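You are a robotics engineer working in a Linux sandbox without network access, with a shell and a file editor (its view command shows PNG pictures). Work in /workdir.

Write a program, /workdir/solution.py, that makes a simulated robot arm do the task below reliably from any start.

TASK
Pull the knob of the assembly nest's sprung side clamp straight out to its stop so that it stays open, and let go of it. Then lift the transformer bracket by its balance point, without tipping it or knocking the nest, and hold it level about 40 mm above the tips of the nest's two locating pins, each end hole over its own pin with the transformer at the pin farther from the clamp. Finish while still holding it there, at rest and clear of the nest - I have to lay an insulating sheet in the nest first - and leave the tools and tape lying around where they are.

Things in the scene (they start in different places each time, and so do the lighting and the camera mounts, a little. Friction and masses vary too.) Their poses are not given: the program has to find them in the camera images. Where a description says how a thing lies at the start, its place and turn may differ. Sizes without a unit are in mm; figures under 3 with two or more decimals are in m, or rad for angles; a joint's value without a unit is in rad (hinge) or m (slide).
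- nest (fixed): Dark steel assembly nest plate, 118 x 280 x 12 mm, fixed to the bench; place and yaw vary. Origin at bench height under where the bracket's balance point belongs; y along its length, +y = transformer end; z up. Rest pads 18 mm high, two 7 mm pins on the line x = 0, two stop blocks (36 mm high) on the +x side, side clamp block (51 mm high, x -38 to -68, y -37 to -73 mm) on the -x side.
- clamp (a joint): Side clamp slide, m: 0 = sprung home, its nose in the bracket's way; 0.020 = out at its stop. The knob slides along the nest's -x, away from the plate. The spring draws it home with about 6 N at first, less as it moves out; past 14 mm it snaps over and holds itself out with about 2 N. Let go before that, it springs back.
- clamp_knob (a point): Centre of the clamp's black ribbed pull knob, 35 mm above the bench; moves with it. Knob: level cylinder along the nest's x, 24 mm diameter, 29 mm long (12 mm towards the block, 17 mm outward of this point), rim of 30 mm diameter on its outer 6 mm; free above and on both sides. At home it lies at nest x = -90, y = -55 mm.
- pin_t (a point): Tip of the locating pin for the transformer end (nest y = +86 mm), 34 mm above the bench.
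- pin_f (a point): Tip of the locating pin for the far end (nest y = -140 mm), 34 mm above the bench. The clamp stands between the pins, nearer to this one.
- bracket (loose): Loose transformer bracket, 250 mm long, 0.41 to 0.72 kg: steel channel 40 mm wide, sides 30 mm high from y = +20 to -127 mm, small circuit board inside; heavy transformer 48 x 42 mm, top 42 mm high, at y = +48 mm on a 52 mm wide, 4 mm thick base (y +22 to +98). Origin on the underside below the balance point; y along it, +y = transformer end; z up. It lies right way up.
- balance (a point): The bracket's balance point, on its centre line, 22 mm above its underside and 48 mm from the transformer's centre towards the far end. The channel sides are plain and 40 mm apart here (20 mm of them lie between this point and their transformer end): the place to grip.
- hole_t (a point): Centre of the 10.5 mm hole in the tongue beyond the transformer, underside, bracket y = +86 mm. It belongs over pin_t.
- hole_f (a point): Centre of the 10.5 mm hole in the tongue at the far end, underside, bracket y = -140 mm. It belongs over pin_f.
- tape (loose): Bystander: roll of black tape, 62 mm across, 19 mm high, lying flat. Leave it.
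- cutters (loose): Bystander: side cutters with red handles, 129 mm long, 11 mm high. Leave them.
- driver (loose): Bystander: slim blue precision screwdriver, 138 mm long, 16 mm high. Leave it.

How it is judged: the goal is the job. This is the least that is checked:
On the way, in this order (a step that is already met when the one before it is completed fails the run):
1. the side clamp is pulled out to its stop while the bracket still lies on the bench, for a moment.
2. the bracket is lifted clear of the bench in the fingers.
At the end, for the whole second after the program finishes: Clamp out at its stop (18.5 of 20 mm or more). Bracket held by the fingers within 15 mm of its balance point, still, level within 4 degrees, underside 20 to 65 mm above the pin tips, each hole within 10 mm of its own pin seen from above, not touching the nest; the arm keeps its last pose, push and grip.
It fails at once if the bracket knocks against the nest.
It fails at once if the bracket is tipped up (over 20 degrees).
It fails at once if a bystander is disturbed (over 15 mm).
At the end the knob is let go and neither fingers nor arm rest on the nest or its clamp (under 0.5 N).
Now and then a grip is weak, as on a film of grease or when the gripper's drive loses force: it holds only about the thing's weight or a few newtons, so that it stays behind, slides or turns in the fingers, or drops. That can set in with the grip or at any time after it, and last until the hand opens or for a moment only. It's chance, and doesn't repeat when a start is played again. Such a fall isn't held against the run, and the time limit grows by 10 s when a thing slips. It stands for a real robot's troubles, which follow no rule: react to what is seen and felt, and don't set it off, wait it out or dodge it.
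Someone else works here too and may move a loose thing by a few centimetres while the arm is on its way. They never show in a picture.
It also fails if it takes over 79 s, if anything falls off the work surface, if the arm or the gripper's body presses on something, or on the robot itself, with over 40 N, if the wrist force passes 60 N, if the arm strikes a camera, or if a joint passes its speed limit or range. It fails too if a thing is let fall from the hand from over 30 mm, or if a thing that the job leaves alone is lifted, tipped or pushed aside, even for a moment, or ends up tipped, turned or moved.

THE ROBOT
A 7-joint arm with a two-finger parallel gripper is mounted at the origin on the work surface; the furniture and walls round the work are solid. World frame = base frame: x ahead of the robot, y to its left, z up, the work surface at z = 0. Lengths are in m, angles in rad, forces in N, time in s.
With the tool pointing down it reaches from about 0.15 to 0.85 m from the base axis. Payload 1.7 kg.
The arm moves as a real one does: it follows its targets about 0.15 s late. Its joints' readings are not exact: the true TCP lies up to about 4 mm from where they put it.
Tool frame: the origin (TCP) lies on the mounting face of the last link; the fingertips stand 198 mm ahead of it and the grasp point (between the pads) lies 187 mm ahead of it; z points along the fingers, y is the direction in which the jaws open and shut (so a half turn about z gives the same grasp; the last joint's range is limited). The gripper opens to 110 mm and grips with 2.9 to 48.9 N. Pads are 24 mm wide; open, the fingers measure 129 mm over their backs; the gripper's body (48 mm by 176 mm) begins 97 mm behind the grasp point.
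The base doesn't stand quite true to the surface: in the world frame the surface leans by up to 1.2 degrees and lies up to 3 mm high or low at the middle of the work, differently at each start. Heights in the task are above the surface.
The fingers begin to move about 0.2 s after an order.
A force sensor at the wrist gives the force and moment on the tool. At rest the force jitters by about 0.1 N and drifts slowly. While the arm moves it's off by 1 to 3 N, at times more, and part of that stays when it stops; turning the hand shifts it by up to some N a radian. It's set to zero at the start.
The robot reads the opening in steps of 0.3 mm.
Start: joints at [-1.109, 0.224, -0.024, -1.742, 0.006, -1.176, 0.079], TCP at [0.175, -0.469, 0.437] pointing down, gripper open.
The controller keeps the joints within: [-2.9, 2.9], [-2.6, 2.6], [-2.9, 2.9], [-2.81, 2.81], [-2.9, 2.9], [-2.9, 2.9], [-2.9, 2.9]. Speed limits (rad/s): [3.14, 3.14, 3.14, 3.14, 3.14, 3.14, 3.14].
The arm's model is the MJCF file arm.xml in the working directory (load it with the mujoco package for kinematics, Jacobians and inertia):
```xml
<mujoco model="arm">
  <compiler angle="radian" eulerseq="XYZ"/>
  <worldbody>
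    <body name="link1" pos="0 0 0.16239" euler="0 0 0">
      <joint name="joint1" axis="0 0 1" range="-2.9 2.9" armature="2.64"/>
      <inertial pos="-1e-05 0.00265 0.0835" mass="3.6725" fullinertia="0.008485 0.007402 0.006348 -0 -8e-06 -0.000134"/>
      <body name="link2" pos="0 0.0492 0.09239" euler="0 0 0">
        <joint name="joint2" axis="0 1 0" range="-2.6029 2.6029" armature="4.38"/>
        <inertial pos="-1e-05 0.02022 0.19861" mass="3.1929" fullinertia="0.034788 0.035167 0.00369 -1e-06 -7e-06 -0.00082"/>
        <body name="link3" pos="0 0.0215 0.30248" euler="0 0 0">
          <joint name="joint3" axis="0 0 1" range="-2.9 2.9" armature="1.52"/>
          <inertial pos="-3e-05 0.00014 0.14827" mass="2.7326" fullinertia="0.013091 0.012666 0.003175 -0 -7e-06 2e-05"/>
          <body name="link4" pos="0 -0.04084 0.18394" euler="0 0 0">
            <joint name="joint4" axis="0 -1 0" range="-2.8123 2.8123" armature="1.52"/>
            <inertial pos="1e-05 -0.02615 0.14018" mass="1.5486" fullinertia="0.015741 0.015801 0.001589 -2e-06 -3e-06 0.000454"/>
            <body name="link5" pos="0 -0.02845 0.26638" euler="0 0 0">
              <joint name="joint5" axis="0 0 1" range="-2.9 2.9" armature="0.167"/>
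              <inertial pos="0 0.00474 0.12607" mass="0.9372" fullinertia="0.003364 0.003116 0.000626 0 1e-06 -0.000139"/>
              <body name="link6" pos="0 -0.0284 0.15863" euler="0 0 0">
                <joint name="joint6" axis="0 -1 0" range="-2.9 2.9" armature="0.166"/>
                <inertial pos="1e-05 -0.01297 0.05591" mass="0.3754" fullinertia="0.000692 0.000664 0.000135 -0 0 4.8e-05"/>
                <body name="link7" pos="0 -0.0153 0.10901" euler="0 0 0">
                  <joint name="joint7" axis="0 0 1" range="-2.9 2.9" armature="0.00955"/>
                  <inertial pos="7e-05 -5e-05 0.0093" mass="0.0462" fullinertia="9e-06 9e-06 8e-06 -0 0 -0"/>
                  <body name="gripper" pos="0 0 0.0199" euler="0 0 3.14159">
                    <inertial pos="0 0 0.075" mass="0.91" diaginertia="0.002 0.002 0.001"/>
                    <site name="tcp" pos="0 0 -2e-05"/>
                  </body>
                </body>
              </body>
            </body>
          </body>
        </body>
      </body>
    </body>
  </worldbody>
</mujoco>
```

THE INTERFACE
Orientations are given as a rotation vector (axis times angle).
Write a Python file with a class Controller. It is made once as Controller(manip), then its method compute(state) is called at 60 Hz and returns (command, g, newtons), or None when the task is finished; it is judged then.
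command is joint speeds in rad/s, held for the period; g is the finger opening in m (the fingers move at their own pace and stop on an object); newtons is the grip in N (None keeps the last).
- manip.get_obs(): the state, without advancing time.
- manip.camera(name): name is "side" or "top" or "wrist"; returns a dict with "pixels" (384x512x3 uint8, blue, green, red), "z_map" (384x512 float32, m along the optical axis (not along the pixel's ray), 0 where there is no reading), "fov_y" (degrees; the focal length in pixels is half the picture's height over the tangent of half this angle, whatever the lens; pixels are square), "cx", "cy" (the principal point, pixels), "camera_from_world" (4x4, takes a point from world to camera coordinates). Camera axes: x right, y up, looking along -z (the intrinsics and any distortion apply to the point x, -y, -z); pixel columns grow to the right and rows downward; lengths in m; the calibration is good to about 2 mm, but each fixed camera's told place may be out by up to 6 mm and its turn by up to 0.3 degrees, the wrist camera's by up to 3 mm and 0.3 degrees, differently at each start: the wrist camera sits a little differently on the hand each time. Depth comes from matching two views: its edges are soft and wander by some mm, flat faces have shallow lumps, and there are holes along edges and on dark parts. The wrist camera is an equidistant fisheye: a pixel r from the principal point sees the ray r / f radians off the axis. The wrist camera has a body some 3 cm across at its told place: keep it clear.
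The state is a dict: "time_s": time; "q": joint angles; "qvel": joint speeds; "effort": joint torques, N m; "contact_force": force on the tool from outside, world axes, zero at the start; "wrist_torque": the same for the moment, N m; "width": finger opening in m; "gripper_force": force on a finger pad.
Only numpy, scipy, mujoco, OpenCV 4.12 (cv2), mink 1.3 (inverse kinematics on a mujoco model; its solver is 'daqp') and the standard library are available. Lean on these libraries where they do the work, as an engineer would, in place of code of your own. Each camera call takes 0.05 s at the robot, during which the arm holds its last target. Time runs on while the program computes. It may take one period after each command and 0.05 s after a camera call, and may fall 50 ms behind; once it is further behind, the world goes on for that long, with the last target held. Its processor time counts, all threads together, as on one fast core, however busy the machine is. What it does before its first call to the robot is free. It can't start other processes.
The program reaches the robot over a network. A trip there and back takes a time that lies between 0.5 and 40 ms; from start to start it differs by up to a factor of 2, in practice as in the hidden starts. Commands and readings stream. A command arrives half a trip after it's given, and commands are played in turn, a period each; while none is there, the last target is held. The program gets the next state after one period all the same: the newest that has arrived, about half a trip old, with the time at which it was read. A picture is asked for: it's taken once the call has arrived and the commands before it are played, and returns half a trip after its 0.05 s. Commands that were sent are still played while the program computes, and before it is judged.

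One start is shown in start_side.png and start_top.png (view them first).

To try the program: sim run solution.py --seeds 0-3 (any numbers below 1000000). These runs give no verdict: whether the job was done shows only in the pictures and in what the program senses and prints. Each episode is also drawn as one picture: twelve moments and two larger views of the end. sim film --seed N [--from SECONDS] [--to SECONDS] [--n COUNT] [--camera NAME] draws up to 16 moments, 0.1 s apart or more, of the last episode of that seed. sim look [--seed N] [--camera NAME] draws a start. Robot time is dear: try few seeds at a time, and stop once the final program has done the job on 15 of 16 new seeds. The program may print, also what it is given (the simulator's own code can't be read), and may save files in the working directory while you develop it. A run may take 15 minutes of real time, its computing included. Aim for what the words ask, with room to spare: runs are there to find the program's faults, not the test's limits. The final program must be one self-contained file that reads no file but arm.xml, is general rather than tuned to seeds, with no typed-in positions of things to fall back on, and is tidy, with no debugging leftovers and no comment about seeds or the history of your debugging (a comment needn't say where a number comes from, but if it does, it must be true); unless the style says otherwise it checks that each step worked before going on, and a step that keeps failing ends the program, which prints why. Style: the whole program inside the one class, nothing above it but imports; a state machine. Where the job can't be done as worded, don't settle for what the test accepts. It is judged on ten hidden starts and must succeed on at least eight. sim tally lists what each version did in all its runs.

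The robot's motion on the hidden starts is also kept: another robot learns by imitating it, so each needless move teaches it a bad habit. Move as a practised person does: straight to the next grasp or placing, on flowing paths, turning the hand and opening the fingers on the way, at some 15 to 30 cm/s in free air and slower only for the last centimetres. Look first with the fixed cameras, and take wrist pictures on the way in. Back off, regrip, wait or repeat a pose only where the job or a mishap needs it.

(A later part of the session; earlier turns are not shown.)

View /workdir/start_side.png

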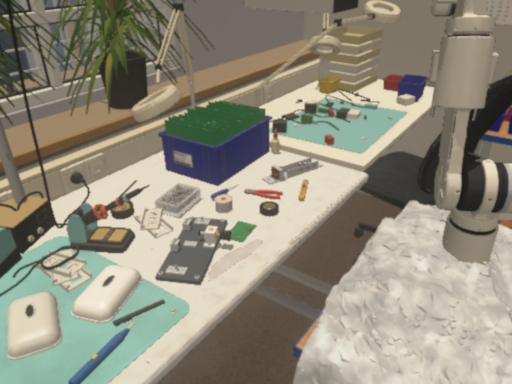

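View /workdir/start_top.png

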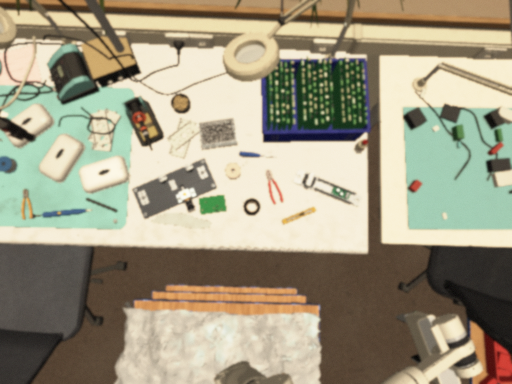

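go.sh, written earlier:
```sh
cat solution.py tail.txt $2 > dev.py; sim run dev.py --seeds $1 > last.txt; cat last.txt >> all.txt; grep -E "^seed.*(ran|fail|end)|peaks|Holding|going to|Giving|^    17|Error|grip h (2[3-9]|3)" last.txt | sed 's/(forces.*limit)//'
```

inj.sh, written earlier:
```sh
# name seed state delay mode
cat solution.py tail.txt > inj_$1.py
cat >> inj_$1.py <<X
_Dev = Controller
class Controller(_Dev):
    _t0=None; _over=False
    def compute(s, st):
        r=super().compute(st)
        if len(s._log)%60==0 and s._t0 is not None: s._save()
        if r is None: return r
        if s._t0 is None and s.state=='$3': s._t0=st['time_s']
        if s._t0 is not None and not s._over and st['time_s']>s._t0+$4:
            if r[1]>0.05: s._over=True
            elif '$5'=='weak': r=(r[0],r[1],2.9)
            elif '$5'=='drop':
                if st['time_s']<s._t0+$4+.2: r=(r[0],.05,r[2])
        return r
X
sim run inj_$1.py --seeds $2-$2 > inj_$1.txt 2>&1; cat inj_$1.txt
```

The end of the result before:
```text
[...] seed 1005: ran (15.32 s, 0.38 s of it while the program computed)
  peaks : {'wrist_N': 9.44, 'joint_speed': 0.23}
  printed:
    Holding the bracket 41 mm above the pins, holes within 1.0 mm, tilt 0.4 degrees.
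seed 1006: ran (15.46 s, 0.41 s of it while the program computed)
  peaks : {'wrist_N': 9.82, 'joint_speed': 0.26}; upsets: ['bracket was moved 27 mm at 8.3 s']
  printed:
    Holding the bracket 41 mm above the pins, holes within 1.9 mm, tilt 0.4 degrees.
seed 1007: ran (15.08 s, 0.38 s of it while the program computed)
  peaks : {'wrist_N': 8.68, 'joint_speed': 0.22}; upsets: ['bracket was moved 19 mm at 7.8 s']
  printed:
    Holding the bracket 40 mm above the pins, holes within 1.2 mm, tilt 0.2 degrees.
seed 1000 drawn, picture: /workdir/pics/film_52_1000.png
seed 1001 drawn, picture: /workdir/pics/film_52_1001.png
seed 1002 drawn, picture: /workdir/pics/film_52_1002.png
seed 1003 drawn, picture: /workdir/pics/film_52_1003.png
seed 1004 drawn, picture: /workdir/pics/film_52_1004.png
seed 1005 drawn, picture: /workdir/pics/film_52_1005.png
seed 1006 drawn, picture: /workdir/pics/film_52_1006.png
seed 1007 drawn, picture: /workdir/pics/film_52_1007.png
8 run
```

```bash
cd /workdir; sim run solution.py --seeds 1008-1015 | sed 's/(forces.*limit)//' | grep -v drawn; python - <<'E'
import cv2,glob,numpy as np
I=[]
for s in range(1000,1016):
    im=cv2.imread(glob.glob(f'pics/film_*_{s}.png')[0]); a=im[675:,:600][90:350,130:450]; b=im[675:,600:][110:310,80:460]
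    t=np.vstack([cv2.resize(a,(475,386)),cv2.resize(b,(475,250))]); cv2.putText(t,str(s),(5,22),0,.8,(0,0,255),2); I.append(t)
for n,o in(('a',0),('b',8)): cv2.imwrite(n+'.png',np.vstack([np.hstack(I[o+i:o+i+4]) for i in(0,4)]))
E
sim tally
```

View /workdir/a.png

View /workdir/b.png

```text
seed 1008: ran (14.28 s, 0.25 s of it while the program computed)
  peaks : {'wrist_N': 9.34, 'joint_speed': 0.32}; upsets: ['bracket was moved 19 mm at 7.3 s']
  printed:
    Holding the bracket 40 mm above the pins, holes within 1.1 mm, tilt 0.3 degrees.
seed 1009: ran (21.64 s, 0.25 s of it while the program computed)
  peaks : {'wrist_N': 9.41, 'joint_speed': 0.32}; upsets: ['bracket was moved 32 mm at 7.5 s']
  printed:
    11.4 s: the grip on the bracket gave way; going to set_down.
    15.2 s: the grip on the bracket gave way; going to set_down.
    Holding the bracket 40 mm above the pins, holes within 2.3 mm, tilt 0.4 degrees.
seed 1010: ran (14.17 s, 0.24 s of it while the program computed)
  peaks : {'wrist_N': 10.75, 'joint_speed': 0.24}
  printed:
    Holding the bracket 40 mm above the pins, holes within 1.2 mm, tilt 0.2 degrees.
seed 1011: stopped at 10.20 s: the force at the wrist passed 60 N (10.2 s, 0.25 s of it while the program computed)
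  peaks : {'wrist_N': 60.79, 'joint_speed': 0.33}; upsets: ['bracket was moved 32 mm at 7.7 s']
seed 1012: ran (14.34 s, 0.39 s of it while the program computed)
  peaks : {'wrist_N': 9.75, 'joint_speed': 0.36}
  printed:
    Holding the bracket 41 mm above the pins, holes within 1.2 mm, tilt 0.2 degrees.
seed 1013: ran (15.15 s, 0.38 s of it while the program computed)
  peaks : {'wrist_N': 9.33, 'joint_speed': 0.23}; upsets: ['bracket was moved 30 mm at 8.1 s']
  printed:
    Holding the bracket 41 mm above the pins, holes within 1.8 mm, tilt 0.2 degrees.
seed 1014: ran (15.42 s, 0.36 s of it while the program computed)
  peaks : {'wrist_N': 9.23, 'joint_speed': 0.56}
  printed:
    Holding the bracket 41 mm above the pins, holes within 1.0 mm, tilt 0.2 degrees.
seed 1015: ran (15.44 s, 0.43 s of it while the program computed)
  peaks : {'wrist_N': 9.58, 'joint_speed': 0.53}; upsets: ['bracket was moved 29 mm at 8.3 s']
  printed:
    Holding the bracket 41 mm above the pins, holes within 1.8 mm, tilt 0.1 degrees.
8 run
versions 1-3: 15 runs
version 4, dev.py: 8 runs, on seeds 2-9; peak wrist force 43 N, highest fall 0 mm, largest shift of a thing to be left alone 0 mm
version 5, dev.py: 12 runs, on seeds 3,9-19; peak wrist force 10 N, highest fall 0 mm, largest shift of a thing to be left alone 0 mm
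version 6, dev.py: 1 runs, on seeds 14; peak wrist force 9 N, highest fall 0 mm, largest shift of a thing to be left alone 0 mm
version 7, inj_a.py: 1 runs, on seeds 20; peak wrist force 9 N, highest fall 19 mm, largest shift of a thing to be left alone 1 mm
version 8, inj_b.py: 1 runs, on seeds 21; peak wrist force 9 N, highest fall 30 mm, largest shift of a thing to be left alone 0 mm
version 9, inj_c.py: 1 runs, on seeds 22; peak wrist force 8 N, highest fall 0 mm, largest shift of a thing to be left alone 0 mm
version 10, inj_b.py: 1 runs, on seeds 21; peak wrist force 9 N, highest fall 27 mm, largest shift of a thing to be left alone 0 mm
version 11, inj_d.py: 1 runs, on seeds 23; peak wrist force 9 N, highest fall 0 mm, largest shift of a thing to be left alone 0 mm
version 12, inj_e.py: 1 runs, on seeds 24; peak wrist force 10 N, highest fall 19 mm, largest shift of a thing to be left alone 0 mm
version 13, inj_f.py: 1 runs, on seeds 25; peak wrist force 9 N, highest fall 0 mm, largest shift of a thing to be left alone 0 mm
version 14, inj_g.py: 1 runs, on seeds 26; peak wrist force 7 N, highest fall 0 mm, largest shift of a thing to be left alone 0 mm
version 15, solution.py as it stands: 16 runs, on seeds 1000-1015; peak wrist force 61 N, highest fall 0 mm, largest shift of a thing to be left alone 0 mm
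```

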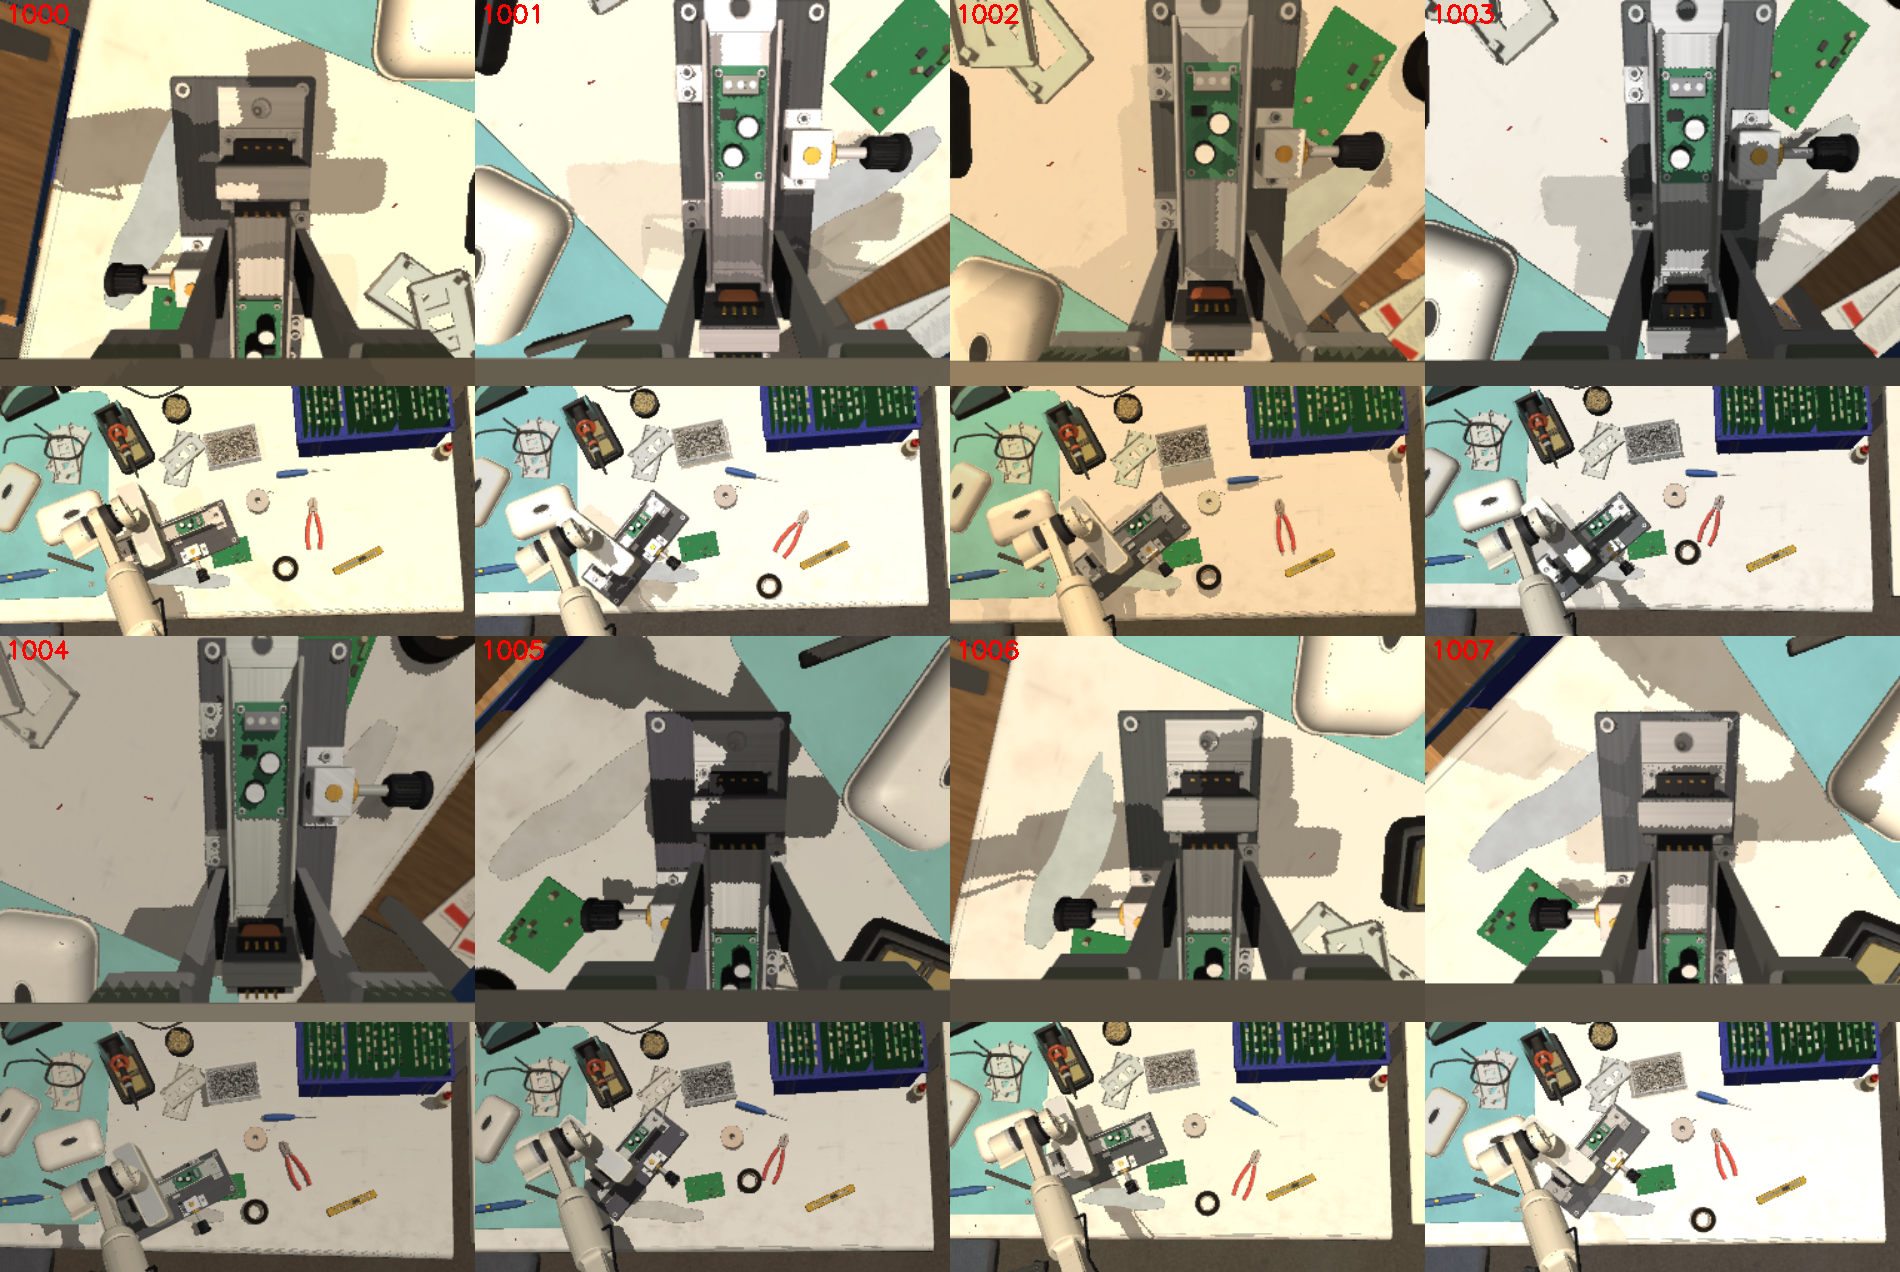

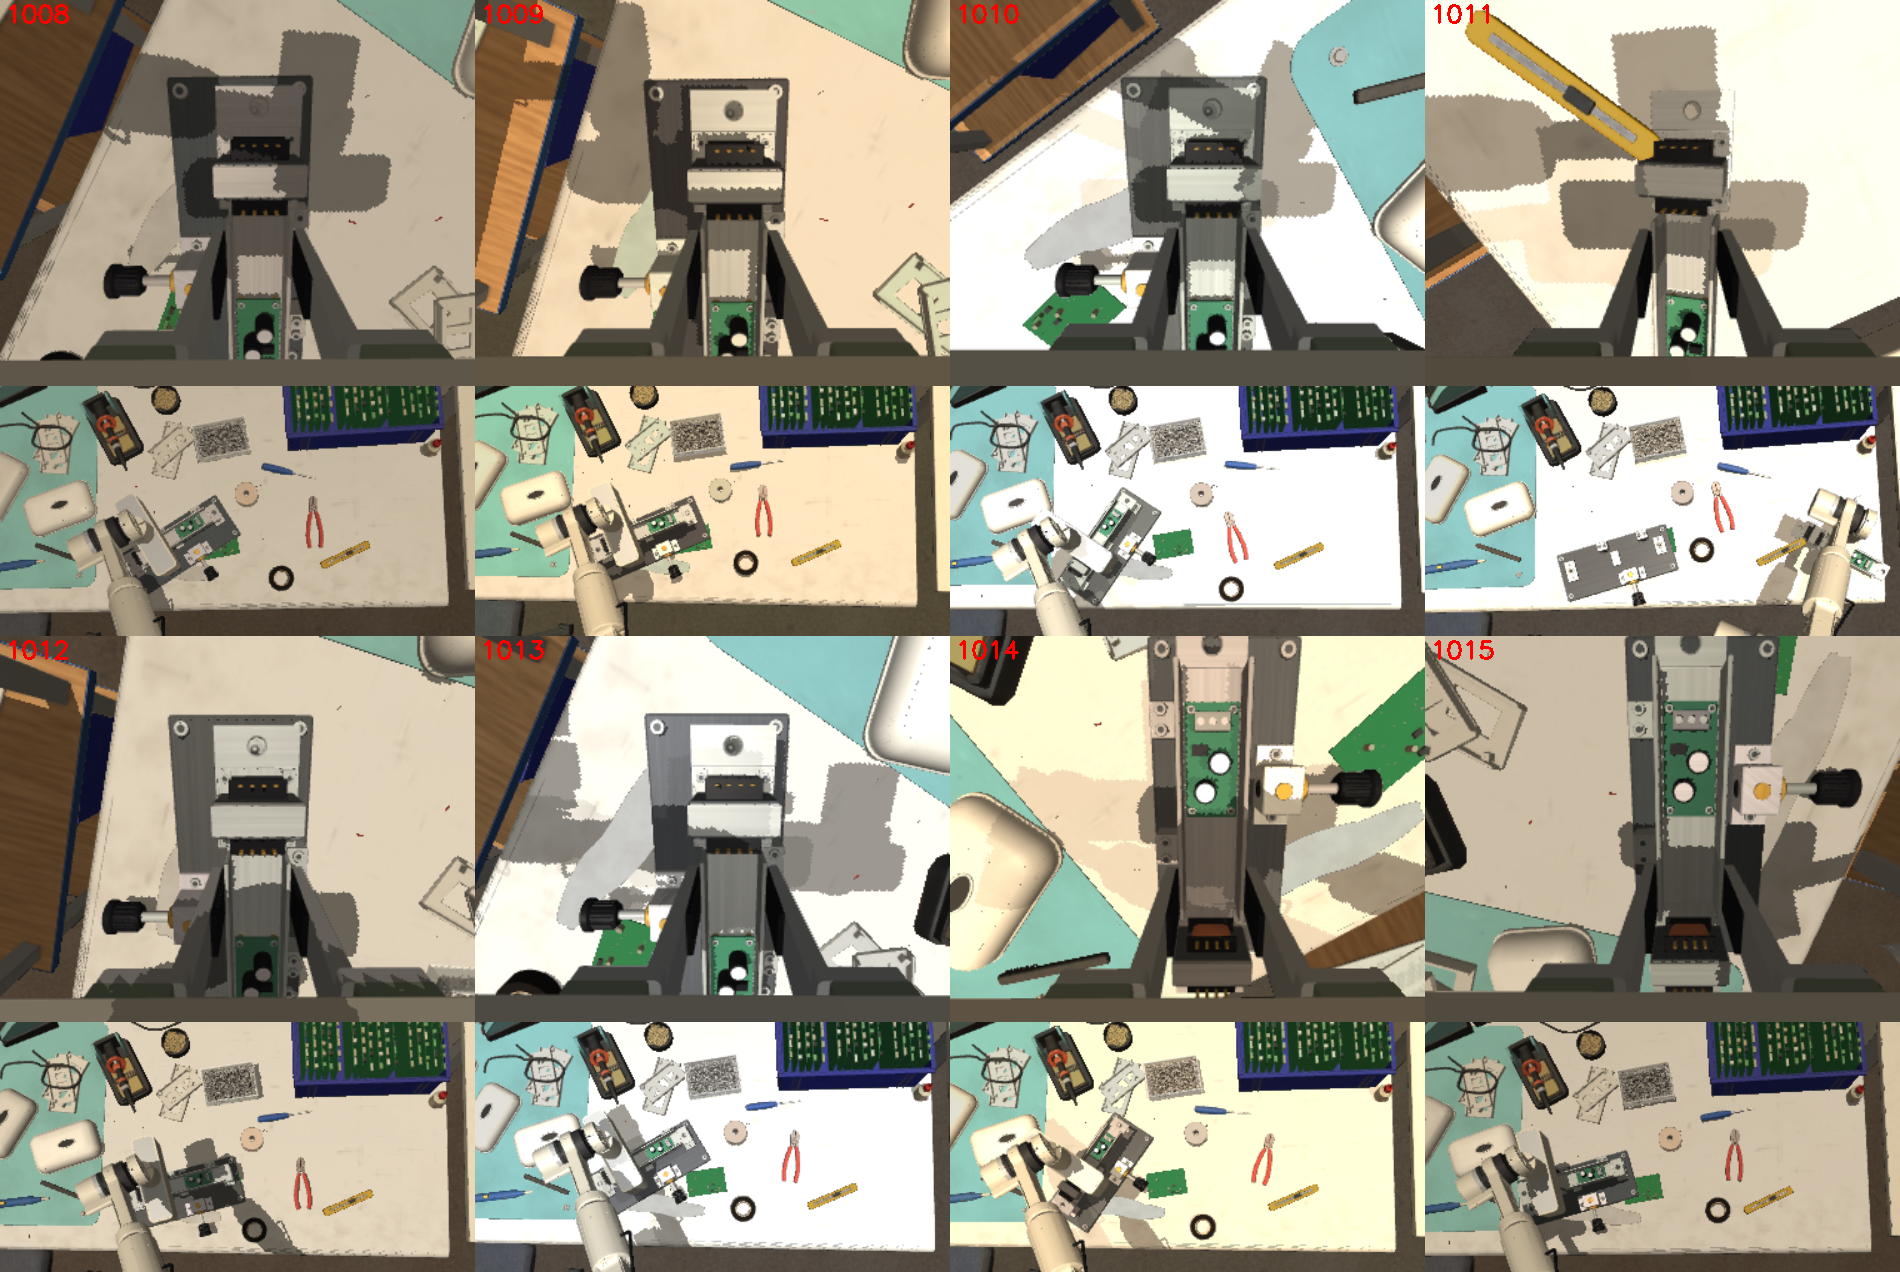

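```bash
cd /workdir; sim film --seed 1011 --from 8.7 --to 10.2 --n 16 --camera wrist; sim film --seed 1009 --from 10 --to 17.5 --n 16 --camera wrist; ls -t pics | head -3
```

```text
picture: /workdir/pics/part_0_1011.png
picture: /workdir/pics/part_1_1009.png
part_1_1009.png
part_0_1011.png
film_60_1015.png
```

View /workdir/pics/part_0_1011.png

View /workdir/pics/part_1_1009.png

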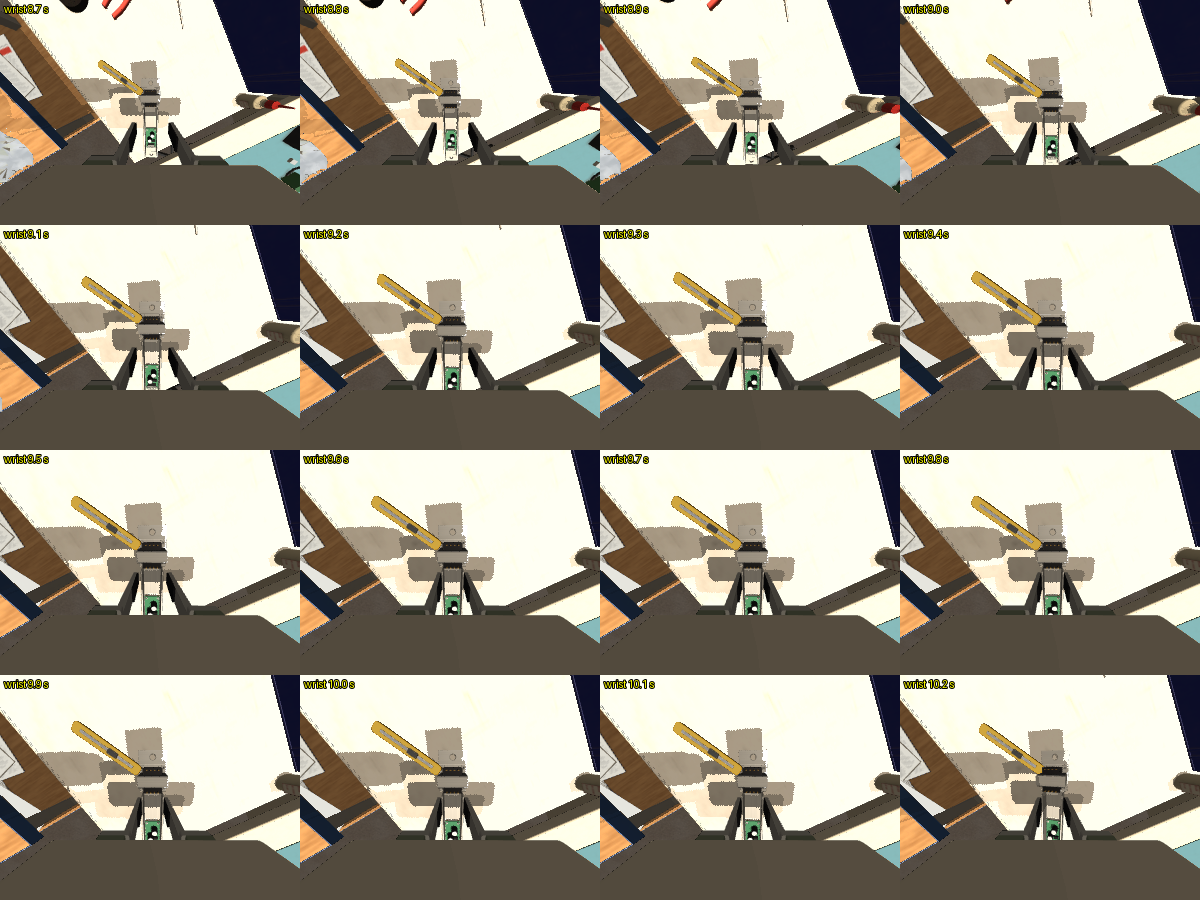

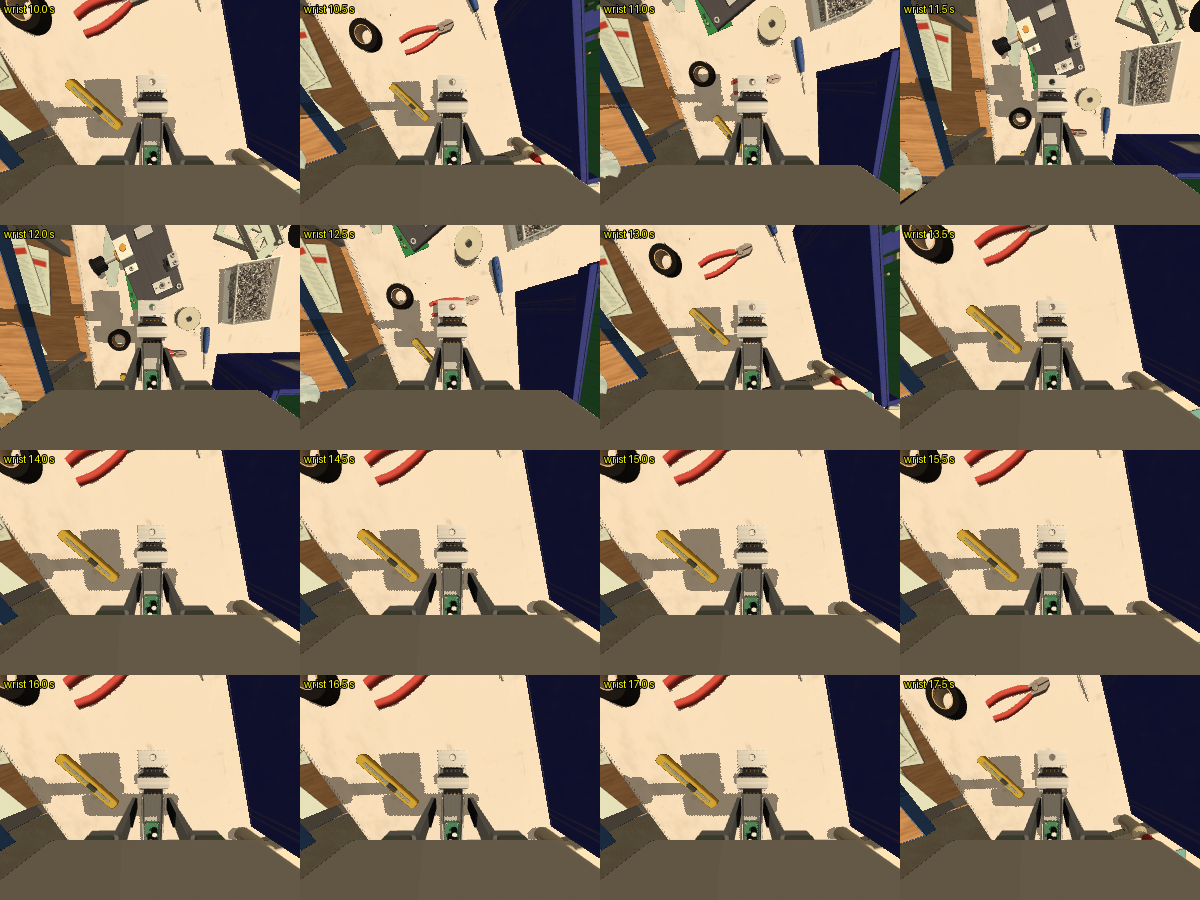

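```bash
cd /workdir; rm -rf data __pycache__ cap.py cap2.py dev.py inj*.py inj*.txt inj.sh go.sh lib.py off.py off2.py off3.py plot.py tail.txt last.txt all.txt a.png b.png c.png d.png; ls; grep -nE "seed|dbg|self\.score|pickle|open\(" solution.py; sim tally | tail -1
```

```text
arm.xml
pics
solution.py
start_side.png
start_top.png
version 15, solution.py as it stands: 16 runs, on seeds 1000-1015; peak wrist force 61 N, highest fall 0 mm, largest shift of a thing to be left alone 0 mm
```

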